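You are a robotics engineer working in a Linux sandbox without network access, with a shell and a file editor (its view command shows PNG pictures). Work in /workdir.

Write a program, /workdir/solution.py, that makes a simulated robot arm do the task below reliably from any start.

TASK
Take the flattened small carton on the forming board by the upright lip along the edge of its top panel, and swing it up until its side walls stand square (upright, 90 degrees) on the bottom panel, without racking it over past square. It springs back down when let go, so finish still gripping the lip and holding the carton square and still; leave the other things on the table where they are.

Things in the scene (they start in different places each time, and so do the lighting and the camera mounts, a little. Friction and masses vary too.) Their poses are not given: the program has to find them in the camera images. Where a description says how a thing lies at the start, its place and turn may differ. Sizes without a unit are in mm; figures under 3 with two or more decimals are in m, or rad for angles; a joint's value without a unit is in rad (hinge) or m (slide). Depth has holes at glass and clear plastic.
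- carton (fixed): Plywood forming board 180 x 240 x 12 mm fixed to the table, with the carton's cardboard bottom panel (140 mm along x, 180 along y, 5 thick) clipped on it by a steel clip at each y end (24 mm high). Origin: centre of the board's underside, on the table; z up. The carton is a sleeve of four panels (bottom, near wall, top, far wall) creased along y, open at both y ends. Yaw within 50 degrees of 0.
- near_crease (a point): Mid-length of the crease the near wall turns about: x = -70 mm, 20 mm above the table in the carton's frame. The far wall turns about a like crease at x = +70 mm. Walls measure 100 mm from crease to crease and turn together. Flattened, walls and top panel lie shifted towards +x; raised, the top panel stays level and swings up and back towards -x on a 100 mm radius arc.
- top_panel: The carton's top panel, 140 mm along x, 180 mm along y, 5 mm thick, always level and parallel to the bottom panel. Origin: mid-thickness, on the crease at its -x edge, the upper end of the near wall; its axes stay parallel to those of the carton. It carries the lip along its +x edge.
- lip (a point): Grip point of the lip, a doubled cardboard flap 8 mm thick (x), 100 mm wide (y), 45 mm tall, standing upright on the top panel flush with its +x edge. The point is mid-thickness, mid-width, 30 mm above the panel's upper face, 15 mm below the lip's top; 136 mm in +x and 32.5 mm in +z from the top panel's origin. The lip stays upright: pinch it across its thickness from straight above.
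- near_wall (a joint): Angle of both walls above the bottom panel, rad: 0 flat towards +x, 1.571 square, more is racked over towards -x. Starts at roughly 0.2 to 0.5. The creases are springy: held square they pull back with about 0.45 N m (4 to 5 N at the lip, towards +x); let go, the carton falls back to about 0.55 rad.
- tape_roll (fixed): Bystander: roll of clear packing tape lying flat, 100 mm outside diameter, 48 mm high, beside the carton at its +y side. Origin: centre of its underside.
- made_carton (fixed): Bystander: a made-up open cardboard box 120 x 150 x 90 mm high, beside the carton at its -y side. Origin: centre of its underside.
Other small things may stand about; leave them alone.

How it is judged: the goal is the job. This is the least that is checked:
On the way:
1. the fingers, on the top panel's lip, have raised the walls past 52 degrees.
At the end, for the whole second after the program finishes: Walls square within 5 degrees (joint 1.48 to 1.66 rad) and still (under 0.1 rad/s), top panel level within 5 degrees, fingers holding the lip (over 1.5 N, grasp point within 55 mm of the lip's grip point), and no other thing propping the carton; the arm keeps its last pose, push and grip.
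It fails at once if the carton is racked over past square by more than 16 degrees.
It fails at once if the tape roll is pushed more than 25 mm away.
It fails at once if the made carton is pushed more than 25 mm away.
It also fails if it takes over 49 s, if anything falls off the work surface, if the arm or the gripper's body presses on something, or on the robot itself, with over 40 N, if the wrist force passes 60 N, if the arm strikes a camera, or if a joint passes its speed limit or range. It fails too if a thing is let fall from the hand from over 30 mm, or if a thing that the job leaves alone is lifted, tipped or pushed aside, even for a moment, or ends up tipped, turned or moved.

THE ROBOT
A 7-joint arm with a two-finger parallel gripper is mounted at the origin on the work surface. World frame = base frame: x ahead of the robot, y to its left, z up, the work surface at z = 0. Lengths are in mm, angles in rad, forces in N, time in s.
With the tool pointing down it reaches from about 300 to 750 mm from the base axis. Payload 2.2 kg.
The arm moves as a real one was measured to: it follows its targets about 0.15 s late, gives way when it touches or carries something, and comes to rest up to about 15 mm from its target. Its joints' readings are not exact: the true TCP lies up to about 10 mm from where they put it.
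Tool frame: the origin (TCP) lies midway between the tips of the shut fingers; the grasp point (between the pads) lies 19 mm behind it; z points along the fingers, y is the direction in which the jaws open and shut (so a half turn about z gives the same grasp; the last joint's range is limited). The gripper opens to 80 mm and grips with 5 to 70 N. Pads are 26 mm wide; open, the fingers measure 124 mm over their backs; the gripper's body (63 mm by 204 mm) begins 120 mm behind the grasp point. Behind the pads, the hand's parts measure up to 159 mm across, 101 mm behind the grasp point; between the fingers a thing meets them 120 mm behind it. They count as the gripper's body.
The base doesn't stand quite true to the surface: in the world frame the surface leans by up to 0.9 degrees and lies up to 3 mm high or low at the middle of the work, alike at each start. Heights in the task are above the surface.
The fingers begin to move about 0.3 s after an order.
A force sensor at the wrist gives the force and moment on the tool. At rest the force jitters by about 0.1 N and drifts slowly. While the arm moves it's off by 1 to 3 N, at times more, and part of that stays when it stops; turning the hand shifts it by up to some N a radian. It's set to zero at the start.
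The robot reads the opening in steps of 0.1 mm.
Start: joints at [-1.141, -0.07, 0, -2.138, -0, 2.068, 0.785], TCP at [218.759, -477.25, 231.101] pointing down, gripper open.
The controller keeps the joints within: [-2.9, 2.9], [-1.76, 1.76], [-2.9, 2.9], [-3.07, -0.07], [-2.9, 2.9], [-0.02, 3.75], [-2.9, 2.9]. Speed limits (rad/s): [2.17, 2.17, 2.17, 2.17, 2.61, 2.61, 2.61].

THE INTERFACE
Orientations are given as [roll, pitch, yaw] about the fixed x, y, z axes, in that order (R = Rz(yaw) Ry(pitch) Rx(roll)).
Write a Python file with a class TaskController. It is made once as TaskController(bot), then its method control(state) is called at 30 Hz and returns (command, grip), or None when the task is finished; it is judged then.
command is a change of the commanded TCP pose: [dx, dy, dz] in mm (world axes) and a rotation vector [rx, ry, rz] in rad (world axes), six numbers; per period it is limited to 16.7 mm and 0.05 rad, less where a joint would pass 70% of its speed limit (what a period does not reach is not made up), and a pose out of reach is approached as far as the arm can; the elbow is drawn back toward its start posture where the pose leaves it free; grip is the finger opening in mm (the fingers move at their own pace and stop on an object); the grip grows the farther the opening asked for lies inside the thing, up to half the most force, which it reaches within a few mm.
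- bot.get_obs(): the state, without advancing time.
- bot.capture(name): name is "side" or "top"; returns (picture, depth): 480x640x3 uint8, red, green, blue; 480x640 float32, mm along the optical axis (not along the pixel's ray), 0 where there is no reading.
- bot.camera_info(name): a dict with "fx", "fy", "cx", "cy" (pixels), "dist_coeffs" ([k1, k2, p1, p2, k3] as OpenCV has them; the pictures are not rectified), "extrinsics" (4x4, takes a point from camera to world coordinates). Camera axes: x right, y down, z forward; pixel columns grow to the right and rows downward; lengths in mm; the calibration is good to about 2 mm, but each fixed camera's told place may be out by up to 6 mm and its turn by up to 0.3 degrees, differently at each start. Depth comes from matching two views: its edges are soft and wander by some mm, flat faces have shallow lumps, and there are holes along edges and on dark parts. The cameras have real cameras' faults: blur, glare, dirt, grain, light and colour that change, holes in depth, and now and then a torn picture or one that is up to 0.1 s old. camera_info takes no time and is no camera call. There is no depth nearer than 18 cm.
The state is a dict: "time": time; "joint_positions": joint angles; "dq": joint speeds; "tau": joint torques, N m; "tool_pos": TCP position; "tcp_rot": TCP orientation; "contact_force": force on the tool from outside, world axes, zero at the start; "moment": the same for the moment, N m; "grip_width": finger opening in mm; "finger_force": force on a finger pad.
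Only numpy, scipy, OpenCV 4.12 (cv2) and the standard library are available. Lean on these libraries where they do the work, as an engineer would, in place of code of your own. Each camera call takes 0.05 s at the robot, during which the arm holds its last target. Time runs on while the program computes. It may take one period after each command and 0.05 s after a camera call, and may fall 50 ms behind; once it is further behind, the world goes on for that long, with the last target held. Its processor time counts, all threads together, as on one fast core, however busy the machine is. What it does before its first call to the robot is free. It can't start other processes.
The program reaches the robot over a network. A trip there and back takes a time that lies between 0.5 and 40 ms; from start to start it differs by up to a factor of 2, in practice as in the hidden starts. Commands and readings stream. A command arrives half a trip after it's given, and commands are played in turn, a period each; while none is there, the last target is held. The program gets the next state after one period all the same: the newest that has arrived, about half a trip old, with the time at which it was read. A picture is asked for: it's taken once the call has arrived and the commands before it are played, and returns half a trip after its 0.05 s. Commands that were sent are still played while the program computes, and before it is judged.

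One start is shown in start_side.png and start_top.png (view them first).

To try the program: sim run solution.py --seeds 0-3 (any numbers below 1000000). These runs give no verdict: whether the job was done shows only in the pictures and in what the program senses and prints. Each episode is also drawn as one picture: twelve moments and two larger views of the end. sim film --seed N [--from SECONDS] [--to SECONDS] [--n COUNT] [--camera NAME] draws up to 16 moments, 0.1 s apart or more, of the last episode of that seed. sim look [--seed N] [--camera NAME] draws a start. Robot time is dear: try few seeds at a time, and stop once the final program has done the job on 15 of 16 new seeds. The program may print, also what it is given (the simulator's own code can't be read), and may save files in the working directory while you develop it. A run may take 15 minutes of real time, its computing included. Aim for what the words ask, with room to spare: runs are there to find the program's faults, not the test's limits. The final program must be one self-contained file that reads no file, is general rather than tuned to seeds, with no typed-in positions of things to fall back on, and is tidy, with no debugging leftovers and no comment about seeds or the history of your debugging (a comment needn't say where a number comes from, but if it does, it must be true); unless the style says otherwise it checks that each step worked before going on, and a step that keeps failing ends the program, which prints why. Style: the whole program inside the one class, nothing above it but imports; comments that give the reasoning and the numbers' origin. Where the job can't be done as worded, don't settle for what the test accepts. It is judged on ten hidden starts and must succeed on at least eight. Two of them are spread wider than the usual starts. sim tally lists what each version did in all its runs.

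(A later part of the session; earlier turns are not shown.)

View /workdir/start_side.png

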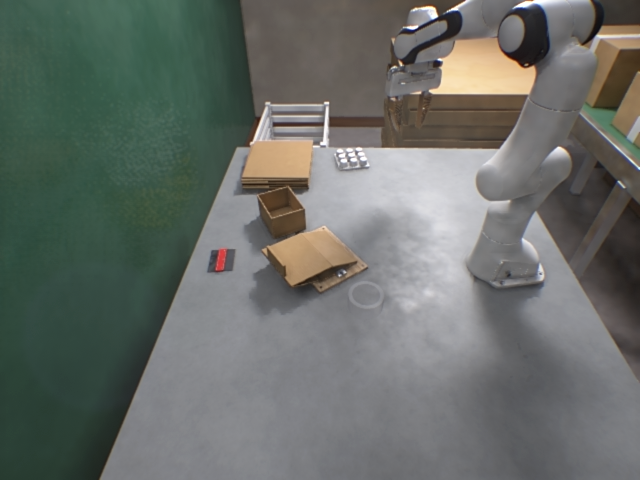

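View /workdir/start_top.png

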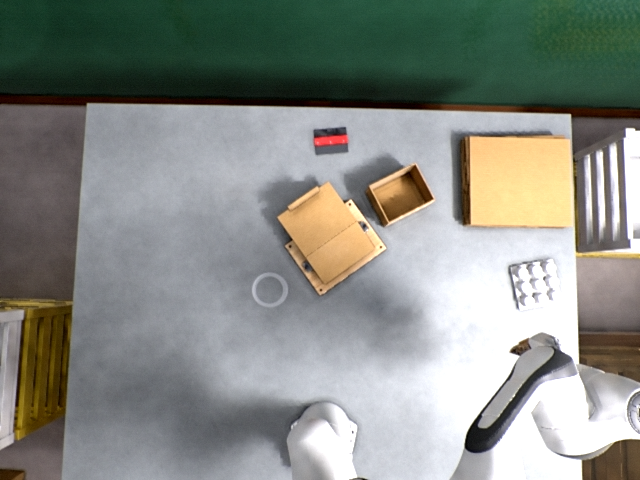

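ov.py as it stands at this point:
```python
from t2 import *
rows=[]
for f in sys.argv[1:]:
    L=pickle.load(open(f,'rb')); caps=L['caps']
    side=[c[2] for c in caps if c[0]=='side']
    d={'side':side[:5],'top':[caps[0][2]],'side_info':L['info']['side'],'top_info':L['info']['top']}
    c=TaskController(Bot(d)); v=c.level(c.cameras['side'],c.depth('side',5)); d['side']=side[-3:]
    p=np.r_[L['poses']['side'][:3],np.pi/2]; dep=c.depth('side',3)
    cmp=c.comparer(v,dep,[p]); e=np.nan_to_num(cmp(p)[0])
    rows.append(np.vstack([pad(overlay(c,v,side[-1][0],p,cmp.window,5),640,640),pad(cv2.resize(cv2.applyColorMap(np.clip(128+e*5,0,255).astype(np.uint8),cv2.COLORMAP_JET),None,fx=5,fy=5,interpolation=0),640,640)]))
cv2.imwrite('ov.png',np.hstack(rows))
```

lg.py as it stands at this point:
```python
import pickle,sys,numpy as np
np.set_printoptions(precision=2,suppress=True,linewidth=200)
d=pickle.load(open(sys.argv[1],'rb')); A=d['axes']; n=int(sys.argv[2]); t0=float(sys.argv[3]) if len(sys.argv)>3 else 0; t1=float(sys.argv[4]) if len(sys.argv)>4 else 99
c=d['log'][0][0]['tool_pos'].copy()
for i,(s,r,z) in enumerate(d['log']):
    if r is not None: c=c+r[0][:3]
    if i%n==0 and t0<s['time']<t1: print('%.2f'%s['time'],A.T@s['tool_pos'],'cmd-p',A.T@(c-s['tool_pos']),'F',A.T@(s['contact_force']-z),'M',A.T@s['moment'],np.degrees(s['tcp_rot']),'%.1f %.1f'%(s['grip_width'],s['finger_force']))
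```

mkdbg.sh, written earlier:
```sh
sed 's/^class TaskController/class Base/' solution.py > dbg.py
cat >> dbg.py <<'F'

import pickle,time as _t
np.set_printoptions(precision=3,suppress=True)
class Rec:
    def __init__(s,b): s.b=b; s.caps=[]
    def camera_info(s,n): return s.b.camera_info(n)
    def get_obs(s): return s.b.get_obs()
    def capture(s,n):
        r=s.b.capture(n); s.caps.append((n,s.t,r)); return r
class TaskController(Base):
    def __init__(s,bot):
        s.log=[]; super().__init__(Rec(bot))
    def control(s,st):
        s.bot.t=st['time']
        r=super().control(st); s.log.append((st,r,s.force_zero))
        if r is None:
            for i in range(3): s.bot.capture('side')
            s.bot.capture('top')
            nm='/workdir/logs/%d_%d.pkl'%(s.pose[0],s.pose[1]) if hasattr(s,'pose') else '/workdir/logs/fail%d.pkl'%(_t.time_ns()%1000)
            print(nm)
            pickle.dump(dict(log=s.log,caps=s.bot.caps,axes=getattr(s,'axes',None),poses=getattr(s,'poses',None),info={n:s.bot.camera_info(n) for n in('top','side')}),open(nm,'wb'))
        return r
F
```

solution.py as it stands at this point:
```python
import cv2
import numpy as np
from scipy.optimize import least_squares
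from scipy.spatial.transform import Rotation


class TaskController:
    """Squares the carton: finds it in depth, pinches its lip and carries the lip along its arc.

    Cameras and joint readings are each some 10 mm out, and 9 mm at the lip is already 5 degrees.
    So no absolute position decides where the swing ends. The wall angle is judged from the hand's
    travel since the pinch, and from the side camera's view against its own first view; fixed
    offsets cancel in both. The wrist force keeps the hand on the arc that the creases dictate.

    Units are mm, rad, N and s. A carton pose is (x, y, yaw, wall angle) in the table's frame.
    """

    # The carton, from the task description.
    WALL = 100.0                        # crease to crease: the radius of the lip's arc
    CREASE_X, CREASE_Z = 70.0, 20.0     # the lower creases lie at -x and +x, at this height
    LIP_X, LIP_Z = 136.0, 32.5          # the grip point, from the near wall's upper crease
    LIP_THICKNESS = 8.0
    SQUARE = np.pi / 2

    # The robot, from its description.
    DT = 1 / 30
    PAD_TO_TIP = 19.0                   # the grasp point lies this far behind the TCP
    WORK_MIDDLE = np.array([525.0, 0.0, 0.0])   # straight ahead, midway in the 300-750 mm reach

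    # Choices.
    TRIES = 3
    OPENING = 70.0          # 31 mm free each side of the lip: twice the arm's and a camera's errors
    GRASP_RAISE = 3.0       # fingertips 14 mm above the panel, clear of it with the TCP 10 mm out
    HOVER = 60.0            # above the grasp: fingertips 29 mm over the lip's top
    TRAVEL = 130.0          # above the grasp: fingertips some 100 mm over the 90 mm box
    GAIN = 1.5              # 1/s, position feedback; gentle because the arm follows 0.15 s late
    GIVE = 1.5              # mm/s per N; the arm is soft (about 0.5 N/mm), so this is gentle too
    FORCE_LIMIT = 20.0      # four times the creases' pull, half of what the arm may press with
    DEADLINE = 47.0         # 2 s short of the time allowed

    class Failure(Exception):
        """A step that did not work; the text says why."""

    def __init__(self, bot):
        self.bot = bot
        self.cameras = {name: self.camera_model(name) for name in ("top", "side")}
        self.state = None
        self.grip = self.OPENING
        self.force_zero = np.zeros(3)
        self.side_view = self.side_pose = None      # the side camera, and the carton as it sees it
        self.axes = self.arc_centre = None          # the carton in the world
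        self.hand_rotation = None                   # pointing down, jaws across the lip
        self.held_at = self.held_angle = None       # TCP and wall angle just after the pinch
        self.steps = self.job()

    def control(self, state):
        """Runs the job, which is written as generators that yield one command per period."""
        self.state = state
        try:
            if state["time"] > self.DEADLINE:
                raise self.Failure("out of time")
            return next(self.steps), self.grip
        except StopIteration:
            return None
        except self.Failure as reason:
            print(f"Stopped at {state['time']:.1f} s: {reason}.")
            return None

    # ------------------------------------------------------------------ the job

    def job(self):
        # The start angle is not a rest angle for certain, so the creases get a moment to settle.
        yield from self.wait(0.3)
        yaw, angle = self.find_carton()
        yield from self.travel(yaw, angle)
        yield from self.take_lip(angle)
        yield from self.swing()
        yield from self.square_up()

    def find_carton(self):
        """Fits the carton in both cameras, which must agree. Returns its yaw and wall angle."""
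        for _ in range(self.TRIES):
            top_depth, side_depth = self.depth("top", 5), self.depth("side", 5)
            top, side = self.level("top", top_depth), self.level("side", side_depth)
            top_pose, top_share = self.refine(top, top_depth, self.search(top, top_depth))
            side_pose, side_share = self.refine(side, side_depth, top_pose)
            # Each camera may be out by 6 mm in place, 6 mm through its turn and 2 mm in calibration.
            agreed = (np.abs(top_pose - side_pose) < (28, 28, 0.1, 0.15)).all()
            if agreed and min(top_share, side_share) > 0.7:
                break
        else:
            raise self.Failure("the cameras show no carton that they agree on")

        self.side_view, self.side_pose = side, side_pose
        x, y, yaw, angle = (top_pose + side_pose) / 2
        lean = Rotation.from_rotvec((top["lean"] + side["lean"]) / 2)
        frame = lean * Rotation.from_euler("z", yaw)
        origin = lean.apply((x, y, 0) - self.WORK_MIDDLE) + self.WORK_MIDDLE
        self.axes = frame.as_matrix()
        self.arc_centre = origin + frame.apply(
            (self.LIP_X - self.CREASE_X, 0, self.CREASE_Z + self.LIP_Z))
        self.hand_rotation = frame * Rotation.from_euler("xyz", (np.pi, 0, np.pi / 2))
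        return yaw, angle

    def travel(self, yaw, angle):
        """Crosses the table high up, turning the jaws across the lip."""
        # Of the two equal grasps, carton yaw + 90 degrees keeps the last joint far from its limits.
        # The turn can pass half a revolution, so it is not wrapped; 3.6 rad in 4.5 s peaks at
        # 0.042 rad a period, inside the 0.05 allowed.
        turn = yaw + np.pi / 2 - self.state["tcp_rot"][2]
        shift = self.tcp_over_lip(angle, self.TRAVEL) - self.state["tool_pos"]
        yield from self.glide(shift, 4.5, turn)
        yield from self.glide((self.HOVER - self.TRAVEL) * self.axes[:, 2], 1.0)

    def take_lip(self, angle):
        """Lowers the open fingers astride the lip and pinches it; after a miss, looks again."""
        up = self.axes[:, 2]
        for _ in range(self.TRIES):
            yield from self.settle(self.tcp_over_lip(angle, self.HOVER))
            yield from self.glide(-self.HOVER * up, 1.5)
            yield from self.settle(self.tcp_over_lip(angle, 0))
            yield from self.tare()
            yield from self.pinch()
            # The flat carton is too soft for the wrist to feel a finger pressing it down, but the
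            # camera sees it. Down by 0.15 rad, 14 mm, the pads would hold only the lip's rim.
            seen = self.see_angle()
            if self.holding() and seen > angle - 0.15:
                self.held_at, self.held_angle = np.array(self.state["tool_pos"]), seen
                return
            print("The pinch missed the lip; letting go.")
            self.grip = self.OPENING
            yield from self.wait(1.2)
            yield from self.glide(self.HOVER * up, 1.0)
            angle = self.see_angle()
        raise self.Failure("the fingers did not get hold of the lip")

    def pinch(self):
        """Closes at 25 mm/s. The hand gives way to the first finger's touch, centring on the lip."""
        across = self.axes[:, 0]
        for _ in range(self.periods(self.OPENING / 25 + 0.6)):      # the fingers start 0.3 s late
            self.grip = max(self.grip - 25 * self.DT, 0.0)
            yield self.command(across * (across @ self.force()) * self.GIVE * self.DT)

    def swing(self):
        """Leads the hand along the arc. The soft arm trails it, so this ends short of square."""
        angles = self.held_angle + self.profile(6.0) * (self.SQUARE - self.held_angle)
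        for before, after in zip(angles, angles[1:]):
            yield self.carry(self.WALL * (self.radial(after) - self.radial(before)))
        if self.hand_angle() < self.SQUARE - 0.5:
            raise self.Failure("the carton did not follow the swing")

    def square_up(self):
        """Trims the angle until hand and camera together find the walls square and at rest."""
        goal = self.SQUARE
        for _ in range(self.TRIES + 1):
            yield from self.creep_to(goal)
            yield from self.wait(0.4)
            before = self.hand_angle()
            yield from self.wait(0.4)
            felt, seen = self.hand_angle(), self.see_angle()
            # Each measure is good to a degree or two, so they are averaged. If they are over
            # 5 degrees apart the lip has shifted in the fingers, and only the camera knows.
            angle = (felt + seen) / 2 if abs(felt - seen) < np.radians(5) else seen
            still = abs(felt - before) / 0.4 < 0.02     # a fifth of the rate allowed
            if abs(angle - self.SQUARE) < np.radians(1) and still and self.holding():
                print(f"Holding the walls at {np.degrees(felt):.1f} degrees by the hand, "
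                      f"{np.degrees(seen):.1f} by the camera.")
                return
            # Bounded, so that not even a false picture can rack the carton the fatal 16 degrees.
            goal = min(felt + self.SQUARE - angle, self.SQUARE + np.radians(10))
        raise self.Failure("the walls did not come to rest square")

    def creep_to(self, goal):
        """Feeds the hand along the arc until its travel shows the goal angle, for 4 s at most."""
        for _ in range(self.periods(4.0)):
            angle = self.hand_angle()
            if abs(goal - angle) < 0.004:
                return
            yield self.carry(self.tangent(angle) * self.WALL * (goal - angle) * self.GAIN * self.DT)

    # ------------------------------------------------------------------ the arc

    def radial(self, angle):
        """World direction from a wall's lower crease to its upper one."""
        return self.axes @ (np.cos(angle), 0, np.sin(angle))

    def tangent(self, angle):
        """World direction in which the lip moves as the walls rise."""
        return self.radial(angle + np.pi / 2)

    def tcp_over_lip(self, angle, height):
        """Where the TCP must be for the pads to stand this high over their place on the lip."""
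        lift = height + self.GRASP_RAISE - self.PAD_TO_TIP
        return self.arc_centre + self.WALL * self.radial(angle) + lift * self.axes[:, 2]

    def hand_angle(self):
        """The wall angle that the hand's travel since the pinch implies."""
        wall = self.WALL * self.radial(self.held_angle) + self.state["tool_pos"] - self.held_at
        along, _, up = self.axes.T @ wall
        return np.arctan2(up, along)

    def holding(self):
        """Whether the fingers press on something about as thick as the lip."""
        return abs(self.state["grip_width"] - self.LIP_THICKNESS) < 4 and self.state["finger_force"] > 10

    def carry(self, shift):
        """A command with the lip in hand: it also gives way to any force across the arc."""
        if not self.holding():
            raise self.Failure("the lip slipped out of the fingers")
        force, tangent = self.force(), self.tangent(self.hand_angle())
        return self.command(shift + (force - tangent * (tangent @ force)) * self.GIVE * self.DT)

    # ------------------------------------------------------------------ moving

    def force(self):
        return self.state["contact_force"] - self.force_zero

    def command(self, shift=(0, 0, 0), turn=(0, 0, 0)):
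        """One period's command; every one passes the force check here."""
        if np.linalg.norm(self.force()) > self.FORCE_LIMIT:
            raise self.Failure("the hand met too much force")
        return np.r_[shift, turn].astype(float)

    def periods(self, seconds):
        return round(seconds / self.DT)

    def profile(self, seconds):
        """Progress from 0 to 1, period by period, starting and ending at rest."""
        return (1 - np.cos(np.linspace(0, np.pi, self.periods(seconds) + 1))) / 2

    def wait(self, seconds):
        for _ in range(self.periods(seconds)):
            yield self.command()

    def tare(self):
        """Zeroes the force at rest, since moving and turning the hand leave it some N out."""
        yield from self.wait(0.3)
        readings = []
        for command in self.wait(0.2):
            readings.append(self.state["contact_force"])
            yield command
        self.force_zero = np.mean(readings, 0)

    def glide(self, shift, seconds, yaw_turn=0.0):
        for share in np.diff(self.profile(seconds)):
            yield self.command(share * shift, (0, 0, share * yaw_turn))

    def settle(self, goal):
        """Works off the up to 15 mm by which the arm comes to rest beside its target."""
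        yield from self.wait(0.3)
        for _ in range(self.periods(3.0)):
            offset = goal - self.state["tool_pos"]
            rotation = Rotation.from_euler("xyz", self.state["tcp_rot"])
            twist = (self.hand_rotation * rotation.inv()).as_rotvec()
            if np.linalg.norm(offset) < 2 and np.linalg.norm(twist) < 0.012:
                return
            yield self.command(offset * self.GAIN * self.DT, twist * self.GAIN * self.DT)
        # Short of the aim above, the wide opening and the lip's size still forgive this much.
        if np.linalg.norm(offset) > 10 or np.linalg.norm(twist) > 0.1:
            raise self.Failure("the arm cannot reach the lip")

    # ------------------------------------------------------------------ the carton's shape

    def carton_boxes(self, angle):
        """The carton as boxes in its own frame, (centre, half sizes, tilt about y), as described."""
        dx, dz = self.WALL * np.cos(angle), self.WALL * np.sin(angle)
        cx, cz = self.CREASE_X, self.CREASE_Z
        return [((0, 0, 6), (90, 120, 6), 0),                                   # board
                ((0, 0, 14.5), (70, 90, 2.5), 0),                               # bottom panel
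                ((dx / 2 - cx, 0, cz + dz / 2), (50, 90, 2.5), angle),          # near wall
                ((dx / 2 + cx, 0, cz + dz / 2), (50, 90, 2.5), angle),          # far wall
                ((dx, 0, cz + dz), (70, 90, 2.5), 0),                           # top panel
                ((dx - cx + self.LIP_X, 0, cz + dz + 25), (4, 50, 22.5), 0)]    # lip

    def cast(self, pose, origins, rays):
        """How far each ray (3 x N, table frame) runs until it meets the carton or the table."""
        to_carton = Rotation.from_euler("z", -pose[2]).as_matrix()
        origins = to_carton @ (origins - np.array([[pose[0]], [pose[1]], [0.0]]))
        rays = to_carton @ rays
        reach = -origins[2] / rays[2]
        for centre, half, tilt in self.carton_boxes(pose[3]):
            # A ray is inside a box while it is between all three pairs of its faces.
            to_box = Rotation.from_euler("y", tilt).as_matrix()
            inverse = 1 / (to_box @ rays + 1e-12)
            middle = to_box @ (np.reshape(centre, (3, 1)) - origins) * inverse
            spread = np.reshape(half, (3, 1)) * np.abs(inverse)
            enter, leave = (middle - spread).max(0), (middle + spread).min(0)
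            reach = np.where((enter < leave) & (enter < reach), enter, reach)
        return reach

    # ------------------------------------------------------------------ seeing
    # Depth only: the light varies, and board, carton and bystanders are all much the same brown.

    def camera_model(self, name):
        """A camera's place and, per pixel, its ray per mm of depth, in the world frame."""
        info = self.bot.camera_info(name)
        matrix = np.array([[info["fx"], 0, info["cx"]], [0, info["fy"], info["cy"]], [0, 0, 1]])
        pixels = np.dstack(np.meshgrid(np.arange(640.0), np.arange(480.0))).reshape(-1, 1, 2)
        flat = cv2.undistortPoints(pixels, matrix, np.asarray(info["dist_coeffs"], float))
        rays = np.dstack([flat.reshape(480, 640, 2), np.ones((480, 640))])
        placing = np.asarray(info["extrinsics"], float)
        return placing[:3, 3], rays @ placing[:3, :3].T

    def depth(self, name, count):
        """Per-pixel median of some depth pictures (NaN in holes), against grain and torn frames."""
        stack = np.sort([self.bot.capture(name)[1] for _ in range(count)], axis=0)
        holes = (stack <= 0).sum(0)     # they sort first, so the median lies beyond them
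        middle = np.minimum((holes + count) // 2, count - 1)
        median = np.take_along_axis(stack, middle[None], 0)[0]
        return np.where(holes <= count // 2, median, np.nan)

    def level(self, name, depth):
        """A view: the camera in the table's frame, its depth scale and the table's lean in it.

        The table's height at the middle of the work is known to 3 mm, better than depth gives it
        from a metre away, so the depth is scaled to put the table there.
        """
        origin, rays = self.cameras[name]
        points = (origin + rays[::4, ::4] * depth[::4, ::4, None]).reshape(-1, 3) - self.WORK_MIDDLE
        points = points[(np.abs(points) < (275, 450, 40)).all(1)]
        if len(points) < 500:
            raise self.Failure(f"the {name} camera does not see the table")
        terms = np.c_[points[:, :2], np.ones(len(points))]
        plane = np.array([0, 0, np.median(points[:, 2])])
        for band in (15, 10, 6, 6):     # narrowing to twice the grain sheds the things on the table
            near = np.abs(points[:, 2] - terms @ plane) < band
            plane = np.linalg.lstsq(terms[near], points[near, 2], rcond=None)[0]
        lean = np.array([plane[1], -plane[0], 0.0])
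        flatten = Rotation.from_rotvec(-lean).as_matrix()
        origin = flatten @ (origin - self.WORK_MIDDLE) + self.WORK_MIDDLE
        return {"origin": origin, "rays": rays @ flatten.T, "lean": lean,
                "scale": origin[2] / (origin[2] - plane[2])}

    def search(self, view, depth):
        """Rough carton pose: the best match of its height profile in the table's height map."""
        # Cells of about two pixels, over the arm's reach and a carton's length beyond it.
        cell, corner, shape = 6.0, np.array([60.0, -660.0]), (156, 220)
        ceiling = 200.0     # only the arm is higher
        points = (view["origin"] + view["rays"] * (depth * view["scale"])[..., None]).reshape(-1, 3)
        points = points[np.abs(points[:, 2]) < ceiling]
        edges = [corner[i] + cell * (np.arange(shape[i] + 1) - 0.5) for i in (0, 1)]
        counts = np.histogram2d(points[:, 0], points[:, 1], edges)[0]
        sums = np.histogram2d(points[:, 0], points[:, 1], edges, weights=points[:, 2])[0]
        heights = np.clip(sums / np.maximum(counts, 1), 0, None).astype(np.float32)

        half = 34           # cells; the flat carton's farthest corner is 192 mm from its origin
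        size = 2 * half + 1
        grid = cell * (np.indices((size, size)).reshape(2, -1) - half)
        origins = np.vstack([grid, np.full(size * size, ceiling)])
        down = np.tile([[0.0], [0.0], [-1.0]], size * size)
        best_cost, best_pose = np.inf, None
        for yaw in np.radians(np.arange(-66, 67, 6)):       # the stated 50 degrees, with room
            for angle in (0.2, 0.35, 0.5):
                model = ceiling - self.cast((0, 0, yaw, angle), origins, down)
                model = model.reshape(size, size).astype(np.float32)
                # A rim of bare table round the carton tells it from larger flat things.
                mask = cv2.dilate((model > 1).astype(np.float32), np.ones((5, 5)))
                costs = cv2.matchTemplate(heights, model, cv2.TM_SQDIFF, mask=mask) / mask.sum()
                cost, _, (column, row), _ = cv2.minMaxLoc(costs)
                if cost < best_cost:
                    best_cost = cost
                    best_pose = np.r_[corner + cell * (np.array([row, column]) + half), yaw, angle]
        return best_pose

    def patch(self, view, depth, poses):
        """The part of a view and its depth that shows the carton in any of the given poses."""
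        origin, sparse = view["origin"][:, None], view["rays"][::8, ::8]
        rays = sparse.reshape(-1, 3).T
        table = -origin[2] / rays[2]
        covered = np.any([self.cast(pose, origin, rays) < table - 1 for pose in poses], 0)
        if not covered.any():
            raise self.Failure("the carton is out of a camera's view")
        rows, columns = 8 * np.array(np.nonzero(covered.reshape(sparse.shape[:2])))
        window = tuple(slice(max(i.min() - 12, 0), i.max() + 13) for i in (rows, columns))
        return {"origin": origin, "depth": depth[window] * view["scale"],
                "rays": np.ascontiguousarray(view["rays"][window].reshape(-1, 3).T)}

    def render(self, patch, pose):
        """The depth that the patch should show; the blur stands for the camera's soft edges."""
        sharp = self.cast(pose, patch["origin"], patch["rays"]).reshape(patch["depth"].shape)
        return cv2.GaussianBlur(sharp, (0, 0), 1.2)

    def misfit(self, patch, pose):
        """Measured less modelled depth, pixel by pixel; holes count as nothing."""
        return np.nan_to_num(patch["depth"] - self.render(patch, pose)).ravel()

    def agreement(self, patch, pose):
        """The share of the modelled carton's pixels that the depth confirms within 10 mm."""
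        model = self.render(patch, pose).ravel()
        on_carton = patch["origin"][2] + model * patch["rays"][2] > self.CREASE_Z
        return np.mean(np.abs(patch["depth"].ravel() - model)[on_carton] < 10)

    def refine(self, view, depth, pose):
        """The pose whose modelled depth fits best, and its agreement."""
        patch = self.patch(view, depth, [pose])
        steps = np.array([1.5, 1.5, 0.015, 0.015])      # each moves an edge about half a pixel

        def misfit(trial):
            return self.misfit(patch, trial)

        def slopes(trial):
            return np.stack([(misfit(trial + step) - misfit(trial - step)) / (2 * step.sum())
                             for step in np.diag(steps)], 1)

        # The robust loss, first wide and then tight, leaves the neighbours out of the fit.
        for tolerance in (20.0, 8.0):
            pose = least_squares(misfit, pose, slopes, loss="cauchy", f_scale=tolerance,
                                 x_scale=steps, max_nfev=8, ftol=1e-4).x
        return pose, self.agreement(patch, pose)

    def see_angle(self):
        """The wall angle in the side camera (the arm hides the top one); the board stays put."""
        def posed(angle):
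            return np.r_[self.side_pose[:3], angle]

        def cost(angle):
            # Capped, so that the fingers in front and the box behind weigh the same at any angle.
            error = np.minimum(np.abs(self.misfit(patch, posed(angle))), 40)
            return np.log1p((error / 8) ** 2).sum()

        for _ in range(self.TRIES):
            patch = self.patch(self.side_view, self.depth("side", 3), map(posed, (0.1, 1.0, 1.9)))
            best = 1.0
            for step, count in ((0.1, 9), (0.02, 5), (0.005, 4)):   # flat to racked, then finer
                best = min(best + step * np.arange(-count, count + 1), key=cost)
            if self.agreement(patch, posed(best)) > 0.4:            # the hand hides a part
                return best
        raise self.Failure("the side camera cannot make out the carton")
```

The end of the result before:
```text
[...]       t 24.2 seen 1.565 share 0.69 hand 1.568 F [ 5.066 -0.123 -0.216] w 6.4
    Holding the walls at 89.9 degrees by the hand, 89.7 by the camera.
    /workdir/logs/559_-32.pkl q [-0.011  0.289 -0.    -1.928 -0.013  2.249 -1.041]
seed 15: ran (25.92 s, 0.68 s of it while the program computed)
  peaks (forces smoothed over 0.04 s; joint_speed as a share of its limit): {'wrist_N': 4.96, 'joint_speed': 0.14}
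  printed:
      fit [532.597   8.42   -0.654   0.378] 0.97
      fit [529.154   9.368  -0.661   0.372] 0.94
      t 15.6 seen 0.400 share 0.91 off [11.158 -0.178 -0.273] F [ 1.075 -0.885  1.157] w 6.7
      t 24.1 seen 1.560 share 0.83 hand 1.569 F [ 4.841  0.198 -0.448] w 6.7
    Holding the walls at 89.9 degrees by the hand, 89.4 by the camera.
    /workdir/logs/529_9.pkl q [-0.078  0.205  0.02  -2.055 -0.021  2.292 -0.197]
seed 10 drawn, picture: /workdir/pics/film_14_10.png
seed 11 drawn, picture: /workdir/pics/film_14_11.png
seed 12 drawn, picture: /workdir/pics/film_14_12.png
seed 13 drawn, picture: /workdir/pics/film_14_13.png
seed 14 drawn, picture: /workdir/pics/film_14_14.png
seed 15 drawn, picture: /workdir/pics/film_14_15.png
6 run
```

```bash
cd /workdir; cat > ov.py <<'E'
import sys,pickle,numpy as np,cv2
from solution import TaskController
class Bot:
    def __init__(s,L): s.L=L; s.q=[]
    def camera_info(s,n): return s.L['info'][n]
    def capture(s,n): return s.q.pop(0)
tiles=[]
for f in sys.argv[1:]:
    L=pickle.load(open(f,'rb')); side=[c[2] for c in L['caps'] if c[0]=='side']
    b=Bot(L); c=TaskController(b); b.q=side[:5]; v=c.level('side',c.depth('side',5))
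    p=np.r_[L['poses']['side'][:3],np.pi/2]
    d=np.r_[p[:2],90]-v['origin']; r=v['rays']; s=(r@d)/np.linalg.norm(r,axis=2); i,j=np.unravel_index(s.argmax(),s.shape)
    win=np.s_[i-60:i+60,j-60:j+60]; k=4
    r=cv2.resize(r[win],None,fx=k,fy=k); D=c.cast(p,v['origin'][:,None],r.reshape(-1,3).T).reshape(r.shape[:2])
    e=np.abs(cv2.Laplacian(D,cv2.CV_64F))>3
    im=np.mean([x[0] for x in side[-3:]],0).astype(np.uint8)
    o=cv2.resize(im[win][...,::-1].copy(),None,fx=k,fy=k,interpolation=cv2.INTER_CUBIC); o[e]=o[e]*0.5+np.array((127,0,0))
    cv2.putText(o,f,(5,470),0,0.5,(0,255,255)); tiles.append(o)
n=3 if len(tiles)<=6 else 4
while len(tiles)%n: tiles.append(tiles[0]*0)
cv2.imwrite('ov.png',np.vstack([np.hstack(tiles[i:i+n]) for i in range(0,len(tiles),n)]))
E
python3 ov.py logs/*; python3 lg.py logs/529_9.pkl 6 11 18
```

View /workdir/ov.png

```text
11.17 [571.55 330.21  68.48] cmd-p [ 5.33  5.3  -1.  ] F [-0.46 -0.69  0.41] M [-0.08 -0.01  0.01] [179.28  -0.12  52.31] 70.1 0.0
11.37 [571.61 330.25  68.28] cmd-p [ 5.91  5.66 -0.9 ] F [-0.18 -0.82  0.32] M [-0.08 -0.02  0.03] [179.27  -0.13  52.31] 70.1 0.0
11.57 [571.77 330.33  68.15] cmd-p [ 6.37  5.96 -0.81] F [-0.27 -0.61  0.33] M [-0.08 -0.01  0.02] [179.26  -0.13  52.31] 70.1 0.0
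11.77 [572.57 330.83  68.18] cmd-p [ 5.75  5.56 -0.86] F [-0.15 -0.71  0.51] M [-0.07 -0.01  0.02] [179.21  -0.16  52.31] 70.1 0.0
11.97 [573.03 331.11  67.97] cmd-p [ 5.29  5.29 -0.65] F [-0.18 -0.58  0.32] M [-0.08 -0.02  0.01] [179.2   -0.18  52.31] 70.1 0.0
12.17 [573.05 331.14  67.94] cmd-p [ 5.27  5.26 -0.62] F [ 0.03 -0.17 -0.1 ] M [-0.08 -0.01  0.01] [179.2   -0.18  52.31] 70.1 0.0
12.37 [573.07 331.15  67.95] cmd-p [ 5.27  5.25 -0.63] F [-0.02 -0.04  0.11] M [-0.07 -0.01  0.01] [179.2   -0.18  52.31] 70.1 0.0
12.57 [573.07 331.15  67.96] cmd-p [ 5.28  5.24 -0.63] F [ 0.14  0.01 -0.  ] M [-0.07 -0.01  0.02] [179.2   -0.18  52.31] 68.4 0.0
12.77 [573.07 331.14  67.95] cmd-p [ 5.29  5.25 -0.62] F [ 0.08 -0.15  0.02] M [-0.07 -0.01  0.01] [179.2   -0.18  52.31] 63.5 0.0
12.97 [573.1  331.15  67.97] cmd-p [ 5.28  5.25 -0.64] F [ 0.17 -0.17  0.04] M [-0.08 -0.02  0.01] [179.2   -0.18  52.31] 58.5 0.0
13.17 [573.1  331.15  67.97] cmd-p [ 5.31  5.25 -0.64] F [ 0.17 -0.03  0.16] M [-0.07 -0.01  0.01] [179.2   -0.18  52.31] 53.4 0.0
13.37 [573.14 331.15  67.99] cmd-p [ 5.28  5.25 -0.67] F [-0.04 -0.07  0.12] M [-0.07 -0.01  0.01] [179.2   -0.18  52.31] 48.5 0.0
13.57 [573.13 331.15  67.98] cmd-p [ 5.3   5.25 -0.65] F [ 0.04 -0.16  0.07] M [-0.07 -0.02  0.01] [179.2   -0.18  52.31] 43.5 0.0
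13.77 [573.16 331.16  68.01] cmd-p [ 5.29  5.24 -0.69] F [ 0.07 -0.11 -0.03] M [-0.07 -0.01  0.02] [179.2   -0.19  52.31] 38.4 0.0
13.97 [573.16 331.15  68.  ] cmd-p [ 5.31  5.24 -0.67] F [ 0.09 -0.   -0.09] M [-0.08 -0.01  0.02] [179.2   -0.18  52.31] 33.5 0.0
14.17 [574.94 331.18  68.22] cmd-p [ 3.85  5.22 -0.9 ] F [ 1.49  0.11 -0.62] M [-0.08 -0.52  0.01] [179.02  -0.25  52.29] 28.5 0.8
14.37 [577.1  331.22  68.54] cmd-p [ 2.32  5.18 -1.22] F [ 2.45  0.22 -0.05] M [-0.1  -0.73  0.  ] [178.82  -0.31  52.27] 23.6 1.2
14.57 [579.19 331.26  69.23] cmd-p [ 1.02  5.14 -1.9 ] F [ 2.96 -0.34  0.06] M [-0.13 -0.93  0.  ] [178.63  -0.38  52.25] 18.5 1.5
14.77 [581.38 331.3   69.79] cmd-p [-0.14  5.1  -2.46] F [ 3.81 -0.33  0.22] M [-0.17 -1.11 -0.  ] [178.45  -0.44  52.23] 13.5 1.8
14.97 [583.6  331.34  70.19] cmd-p [-1.14  5.06 -2.86] F [ 4.51 -0.23  0.72] M [-0.2  -1.26 -0.  ] [178.29  -0.48  52.22] 8.6 2.1
15.17 [583.89 331.4   70.13] cmd-p [-0.76  5.   -2.81] F [ 1.75 -0.68  0.84] M [-0.33 -1.07 -0.05] [178.28  -0.48  52.23] 6.7 35.0
15.37 [583.9  331.39  70.1 ] cmd-p [-0.25  5.01 -2.78] F [ 1.55 -0.71  1.04] M [-0.35 -0.94 -0.04] [178.28  -0.48  52.23] 6.7 35.0
15.57 [583.94 331.37  70.1 ] cmd-p [ 0.08  4.98 -2.74] F [ 1.08 -0.89  1.16] M [-0.37 -0.8  -0.04] [178.28  -0.48  52.22] 6.7 35.0
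15.95 [583.99 331.36  70.04] cmd-p [ 0.21  4.74 -2.14] F [ 0.88 -0.83  1.07] M [-0.35 -0.74 -0.03] [178.28  -0.48  52.22] 6.7 35.0
16.15 [584.03 331.37  70.08] cmd-p [-0.02  4.51 -1.1 ] F [ 0.43 -0.68  0.84] M [-0.34 -0.66 -0.03] [178.27  -0.48  52.22] 6.7 35.0
16.35 [584.06 331.39  70.12] cmd-p [-0.6   4.25  0.46] F [ 0.2  -0.83  0.37] M [-0.37 -0.6  -0.04] [178.27  -0.48  52.22] 6.7 35.0
16.55 [584.09 331.42  70.14] cmd-p [-1.58  3.92  2.53] F [-0.02 -1.19  0.03] M [-0.45 -0.52 -0.03] [178.27  -0.48  52.22] 6.7 35.0
16.75 [584.09 331.46  70.17] cmd-p [-2.97  3.48  5.03] F [-0.34 -1.47 -0.42] M [-0.54 -0.46 -0.05] [178.26  -0.48  52.23] 6.7 35.0
16.95 [584.13 331.51  70.26] cmd-p [-4.83  2.9   7.86] F [-0.41 -1.92 -1.41] M [-0.64 -0.42 -0.05] [178.25  -0.48  52.23] 6.7 35.0
17.15 [584.15 331.68  70.72] cmd-p [-7.49  1.91 10.52] F [-2.21 -3.18 -2.25] M [-1.03  0.14 -0.05] [178.22  -0.48  52.25] 6.7 35.0
17.35 [583.14 331.66  72.94] cmd-p [-9.79  0.96 11.6 ] F [-2.17 -3.2  -2.5 ] M [-0.98  0.09 -0.06] [178.25  -0.45  52.29] 6.7 35.0
17.55 [581.11 331.59  77.09] cmd-p [-11.27   0.17  11.03] F [-1.03 -2.21 -2.73] M [-0.82 -0.09 -0.1 ] [178.12  -0.51  52.38] 6.7 35.0
17.75 [578.73 331.55  81.43] cmd-p [-12.59  -0.34  10.49] F [-0.14 -1.58 -2.27] M [-0.71 -0.24 -0.13] [177.98  -0.57  52.49] 6.6 35.0
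17.95 [576.18 331.53  85.6 ] cmd-p [-13.99  -0.76  10.26] F [ 0.27 -1.12 -1.84] M [-0.63 -0.37 -0.15] [177.85  -0.63  52.61] 6.6 35.0
```

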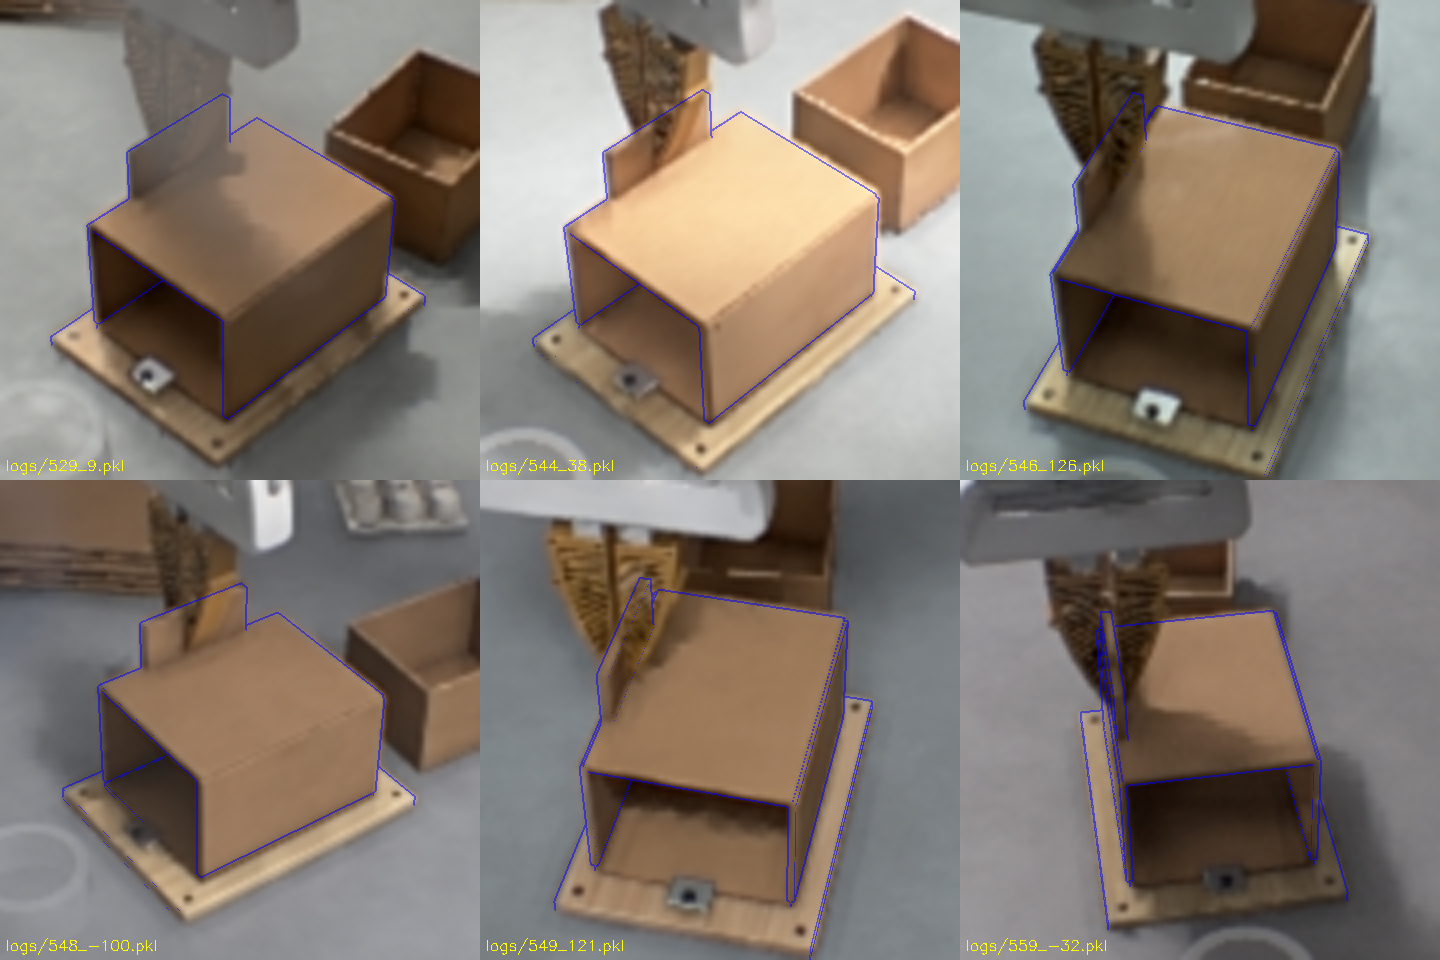

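```bash
cd /workdir; python3 - <<'E'
s=open('solution.py').read()
s=s.replace("(about 0.5 N/mm)","(about 0.4 N/mm)")
s=s.replace("""camera sees it. Down by 0.15 rad, 14 mm, the pads would hold only the lip's rim.""","""camera sees it. A drop of 0.15 rad, 14 mm, is about half the fingers' overlap.""")
s=s.replace("# The start angle is not a rest angle for certain, so the creases get a moment to settle.","# The springy creases get a moment to settle before the carton is measured.")
open('solution.py','w').write(s)
import pickle,glob
for f in sorted(glob.glob('data/*')): print(f,pickle.load(open(f,'rb'))['top_info']['extrinsics'][:3,3])
E
sh mkdbg.sh; sed 's/^class TaskController(Base)/class Dbg(Base)/' dbg.py > fault.py; cat >> fault.py <<'E'
class TaskController(Dbg):
    n=0
    def pinch(s):
        s.n+=1
        if s.n==1: yield from s.glide(50*s.axes[:,2],1.0); yield from s.wait(0.3)
        yield from super().pinch()
    def swing(s):
        s.held_at=s.held_at+12*s.axes[:,0]   # as if the lip had shifted 12 mm in the fingers
        yield from super().swing()
E
rm logs/*; sim run fault.py --seeds 1,2
```

```text
data/d0_3605.pkl [ 405.57958108   21.20600387 1278.79090486]
data/d1_5823.pkl [ 398.98392568   10.28932125 1251.49723588]
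data/d2_4121.pkl [ 392.5636588    37.99703527 1277.59483258]
data/d3_32244.pkl [ 381.20402913   21.00521354 1272.2525432 ]
data/d4_45537.pkl [ 382.21503053    7.92589892 1275.74469954]
data/d5_37590.pkl [ 391.27407439   32.78720178 1263.36442303]
seed 1: ran (38.38 s, 0.58 s of it while the program computed)
  peaks (forces smoothed over 0.04 s; joint_speed as a share of its limit): {'wrist_N': 5.01, 'joint_speed': 0.24}
  printed:
      fit [498.522  18.457   0.524   0.313] 0.98
      fit [499.512   7.399   0.508   0.309] 0.96
      t 16.8 seen 0.305 share 0.91 off [10.057 -3.961 46.262] F [ 0.054  0.058 -0.072] w 0.5
    The pinch missed the lip; letting go.
      t 19.2 seen 0.310 share 0.95 off [ 11.343  -4.735 103.049] F [-0.651 -0.062  0.148] w 70.1
      t 27.1 seen 0.320 share 0.85 off [4.037 0.669 0.573] F [ 0.448 -0.127 -0.68 ] w 6.6
      t 34.1 seen 1.445 share 0.64 hand 1.576 F [ 4.49  -0.264  0.184] w 6.3
      t 36.6 seen 1.555 share 0.70 hand 1.700 F [ 4.827 -0.07   0.641] w 6.3
    Holding the walls at 97.4 degrees by the hand, 89.1 by the camera.
    /workdir/logs/499_7.pkl q [ 0.094  0.114 -0.006 -2.18  -0.004  2.33  -1.211]
seed 2: ran (42.76 s, 0.38 s of it while the program computed)
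  peaks (forces smoothed over 0.04 s; joint_speed as a share of its limit): {'wrist_N': 5.98, 'joint_speed': 0.17}
  printed:
      fit [509.503  83.571  -0.311   0.343] 0.97
      fit [510.995  88.348  -0.306   0.339] 0.96
      t 16.6 seen 0.340 share 0.96 off [10.435  3.906 45.794] F [ 0.064  0.24  -0.077] w 0.5
    The pinch missed the lip; letting go.
      t 18.9 seen 0.340 share 0.96 off [ 11.24    3.917 103.065] F [-0.117  0.394  0.339] w 70.1
      t 27.0 seen 0.340 share 0.92 off [1.184 0.677 0.832] F [-1.322 -0.747  0.405] w 6.8
      t 37.7 seen 1.450 share 0.83 hand 1.572 F [ 2.856  0.209 -0.509] w 6.6
      t 41.0 seen 1.570 share 0.80 hand 1.690 F [ 4.996 -0.194  0.817] w 6.6
    Holding the walls at 96.9 degrees by the hand, 90.0 by the camera.
    /workdir/logs/510_88.pkl q [ 0.105  0.157  0.016 -2.119 -0.015  2.313 -0.37 ]
seed 1 drawn, picture: /workdir/pics/film_16_1.png
seed 2 drawn, picture: /workdir/pics/film_16_2.png
2 run
```

```bash
cd /workdir; sim run solution.py --seeds 100-107
```

```text
seed 100: ran (25.72 s, 0.48 s of it while the program computed)
  peaks (forces smoothed over 0.04 s; joint_speed as a share of its limit): {'wrist_N': 4.91, 'joint_speed': 0.22}
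  printed:
    Holding the walls at 89.8 degrees by the hand, 89.4 by the camera.
seed 101: ran (25.65 s, 0.46 s of it while the program computed)
  peaks (forces smoothed over 0.04 s; joint_speed as a share of its limit): {'wrist_N': 4.94, 'joint_speed': 0.2}
  printed:
    Holding the walls at 89.8 degrees by the hand, 90.8 by the camera.
seed 102: ran (25.58 s, 0.46 s of it while the program computed)
  peaks (forces smoothed over 0.04 s; joint_speed as a share of its limit): {'wrist_N': 4.91, 'joint_speed': 0.19}
  printed:
    Holding the walls at 89.9 degrees by the hand, 89.4 by the camera.
seed 103: ran (25.37 s, 0.33 s of it while the program computed)
  peaks (forces smoothed over 0.04 s; joint_speed as a share of its limit): {'wrist_N': 4.95, 'joint_speed': 0.24}
  printed:
    Holding the walls at 89.9 degrees by the hand, 90.2 by the camera.
seed 104: ran (25.62 s, 0.52 s of it while the program computed)
  peaks (forces smoothed over 0.04 s; joint_speed as a share of its limit): {'wrist_N': 4.89, 'joint_speed': 0.17}
  printed:
    Holding the walls at 89.9 degrees by the hand, 90.0 by the camera.
seed 105: ran (25.64 s, 0.45 s of it while the program computed)
  peaks (forces smoothed over 0.04 s; joint_speed as a share of its limit): {'wrist_N': 4.98, 'joint_speed': 0.21}
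  printed:
    Holding the walls at 89.9 degrees by the hand, 90.2 by the camera.
seed 106: ran (25.67 s, 0.36 s of it while the program computed)
  peaks (forces smoothed over 0.04 s; joint_speed as a share of its limit): {'wrist_N': 4.91, 'joint_speed': 0.19}
  printed:
    Holding the walls at 89.9 degrees by the hand, 88.2 by the camera.
seed 107: ran (25.12 s, 0.24 s of it while the program computed)
  peaks (forces smoothed over 0.04 s; joint_speed as a share of its limit): {'wrist_N': 5.23, 'joint_speed': 0.23}
  printed:
    Holding the walls at 89.9 degrees by the hand, 90.8 by the camera.
seed 100 drawn, picture: /workdir/pics/film_24_100.png
seed 101 drawn, picture: /workdir/pics/film_24_101.png
seed 102 drawn, picture: /workdir/pics/film_24_102.png
seed 103 drawn, picture: /workdir/pics/film_24_103.png
seed 104 drawn, picture: /workdir/pics/film_24_104.png
seed 105 drawn, picture: /workdir/pics/film_24_105.png
seed 106 drawn, picture: /workdir/pics/film_24_106.png
seed 107 drawn, picture: /workdir/pics/film_24_107.png
8 run
```

```bash
cd /workdir; sim run solution.py --seeds 108-115 | grep -v -e drawn -e printed; python3 - <<'E'
import cv2,glob,numpy as np
t=[]
for s in range(100,116):
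    im=cv2.imread(glob.glob('/workdir/pics/film_*_%d.png'%s)[0])[675:,600:]
    c=cv2.resize(im[100:330,170:420],None,fx=1.9,fy=1.9,interpolation=cv2.INTER_CUBIC); cv2.putText(c,str(s),(5,20),0,0.7,(0,255,255),2); t.append(c)
cv2.imwrite('/workdir/ends.png',np.vstack([np.hstack(t[i:i+4]) for i in range(0,16,4)]))
E
sim tally
```

View /workdir/ends.png

```text
seed 108: ran (25.59 s, 0.48 s of it while the program computed)
  peaks (forces smoothed over 0.04 s; joint_speed as a share of its limit): {'wrist_N': 4.93, 'joint_speed': 0.17}
    Holding the walls at 89.8 degrees by the hand, 89.7 by the camera.
seed 109: ran (25.44 s, 0.51 s of it while the program computed)
  peaks (forces smoothed over 0.04 s; joint_speed as a share of its limit): {'wrist_N': 4.92, 'joint_speed': 0.17}
    Holding the walls at 89.9 degrees by the hand, 89.7 by the camera.
seed 110: ran (25.62 s, 0.56 s of it while the program computed)
  peaks (forces smoothed over 0.04 s; joint_speed as a share of its limit): {'wrist_N': 4.9, 'joint_speed': 0.23}
    Holding the walls at 89.9 degrees by the hand, 91.1 by the camera.
seed 111: ran (25.28 s, 0.49 s of it while the program computed)
  peaks (forces smoothed over 0.04 s; joint_speed as a share of its limit): {'wrist_N': 5.4, 'joint_speed': 0.21}
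    Holding the walls at 89.9 degrees by the hand, 89.7 by the camera.
seed 112: ran (25.89 s, 0.6 s of it while the program computed)
  peaks (forces smoothed over 0.04 s; joint_speed as a share of its limit): {'wrist_N': 4.93, 'joint_speed': 0.13}
    Holding the walls at 90.0 degrees by the hand, 89.1 by the camera.
seed 113: ran (25.47 s, 0.58 s of it while the program computed)
  peaks (forces smoothed over 0.04 s; joint_speed as a share of its limit): {'wrist_N': 4.95, 'joint_speed': 0.25}
    Holding the walls at 89.9 degrees by the hand, 89.1 by the camera.
seed 114: ran (25.28 s, 0.31 s of it while the program computed)
  peaks (forces smoothed over 0.04 s; joint_speed as a share of its limit): {'wrist_N': 4.91, 'joint_speed': 0.24}
    Holding the walls at 89.9 degrees by the hand, 89.4 by the camera.
seed 115: ran (25.32 s, 0.49 s of it while the program computed)
  peaks (forces smoothed over 0.04 s; joint_speed as a share of its limit): {'wrist_N': 4.91, 'joint_speed': 0.22}
    Holding the walls at 89.9 degrees by the hand, 89.7 by the camera.
8 run
version 1, cap.py: 6 runs, on seeds 0-5; peak wrist force 0 N, highest fall 0 mm, largest shift of a thing to be left alone 0 mm
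version 2, dbg.py: 2 runs, on seeds 0,3; peak wrist force 5 N, highest fall 0 mm, largest shift of a thing to be left alone 0 mm
version 3, dbg.py: 6 runs, on seeds 10-15; peak wrist force 6 N, highest fall 0 mm, largest shift of a thing to be left alone 0 mm
version 4, fault.py: 2 runs, on seeds 1-2; peak wrist force 6 N, highest fall 0 mm, largest shift of a thing to be left alone 0 mm
version 5, solution.py as it stands: 16 runs, on seeds 100-115; peak wrist force 5 N, highest fall 0 mm, largest shift of a thing to be left alone 0 mm
```

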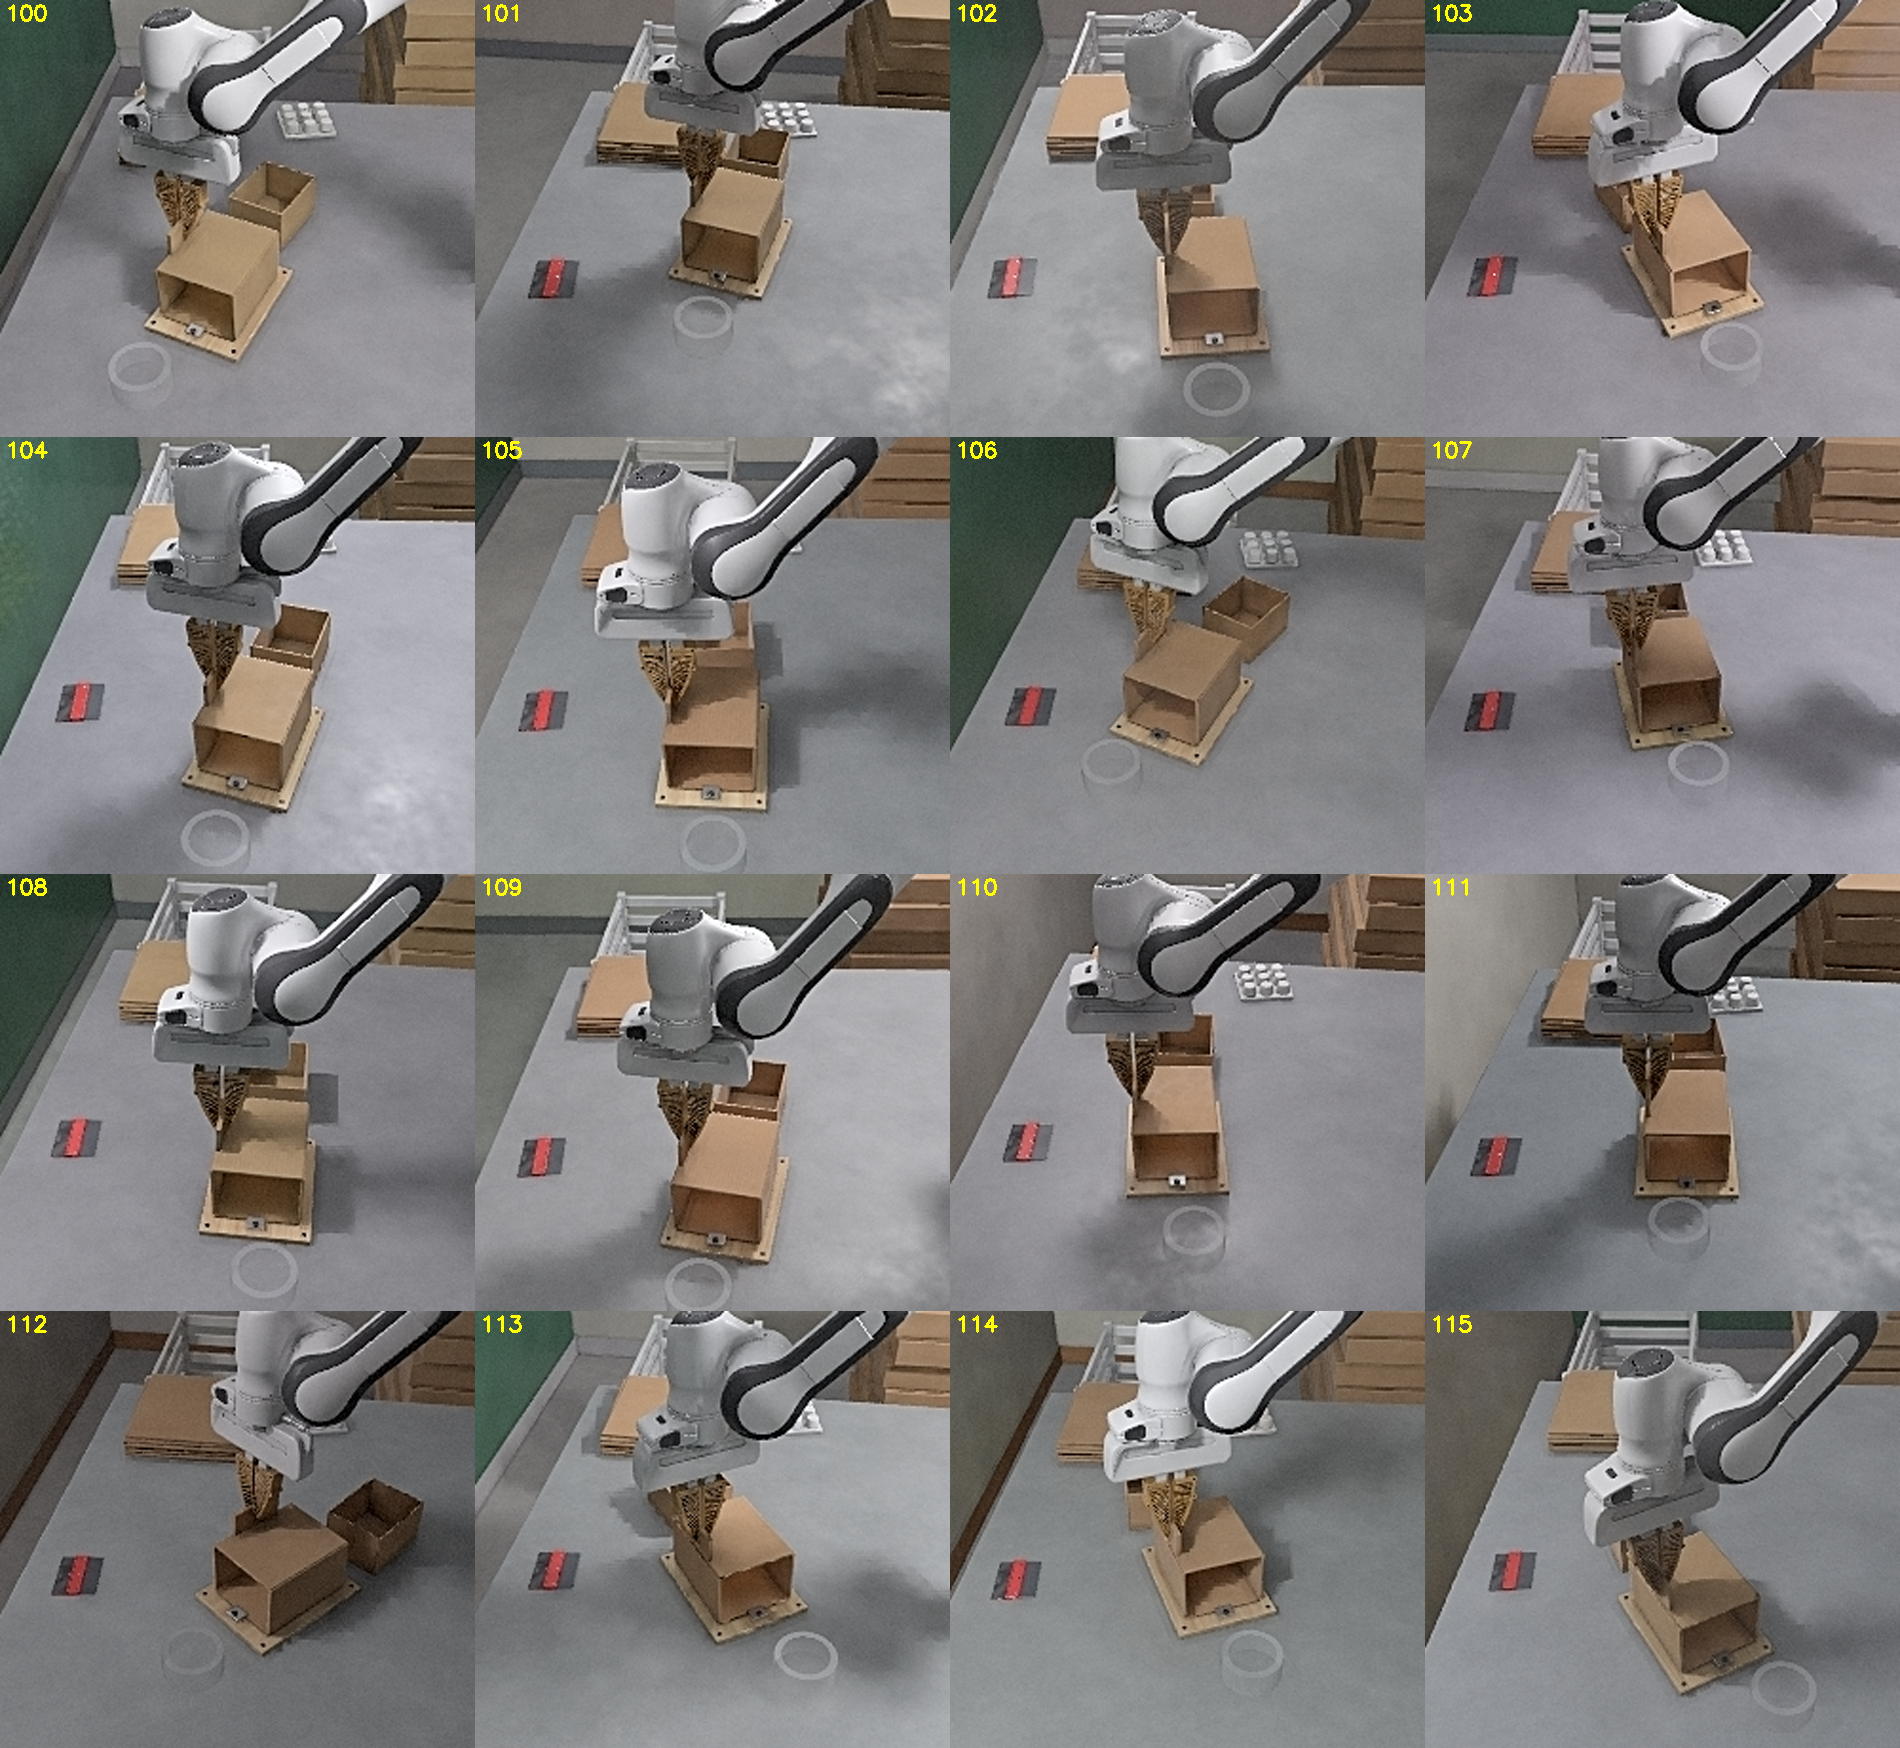

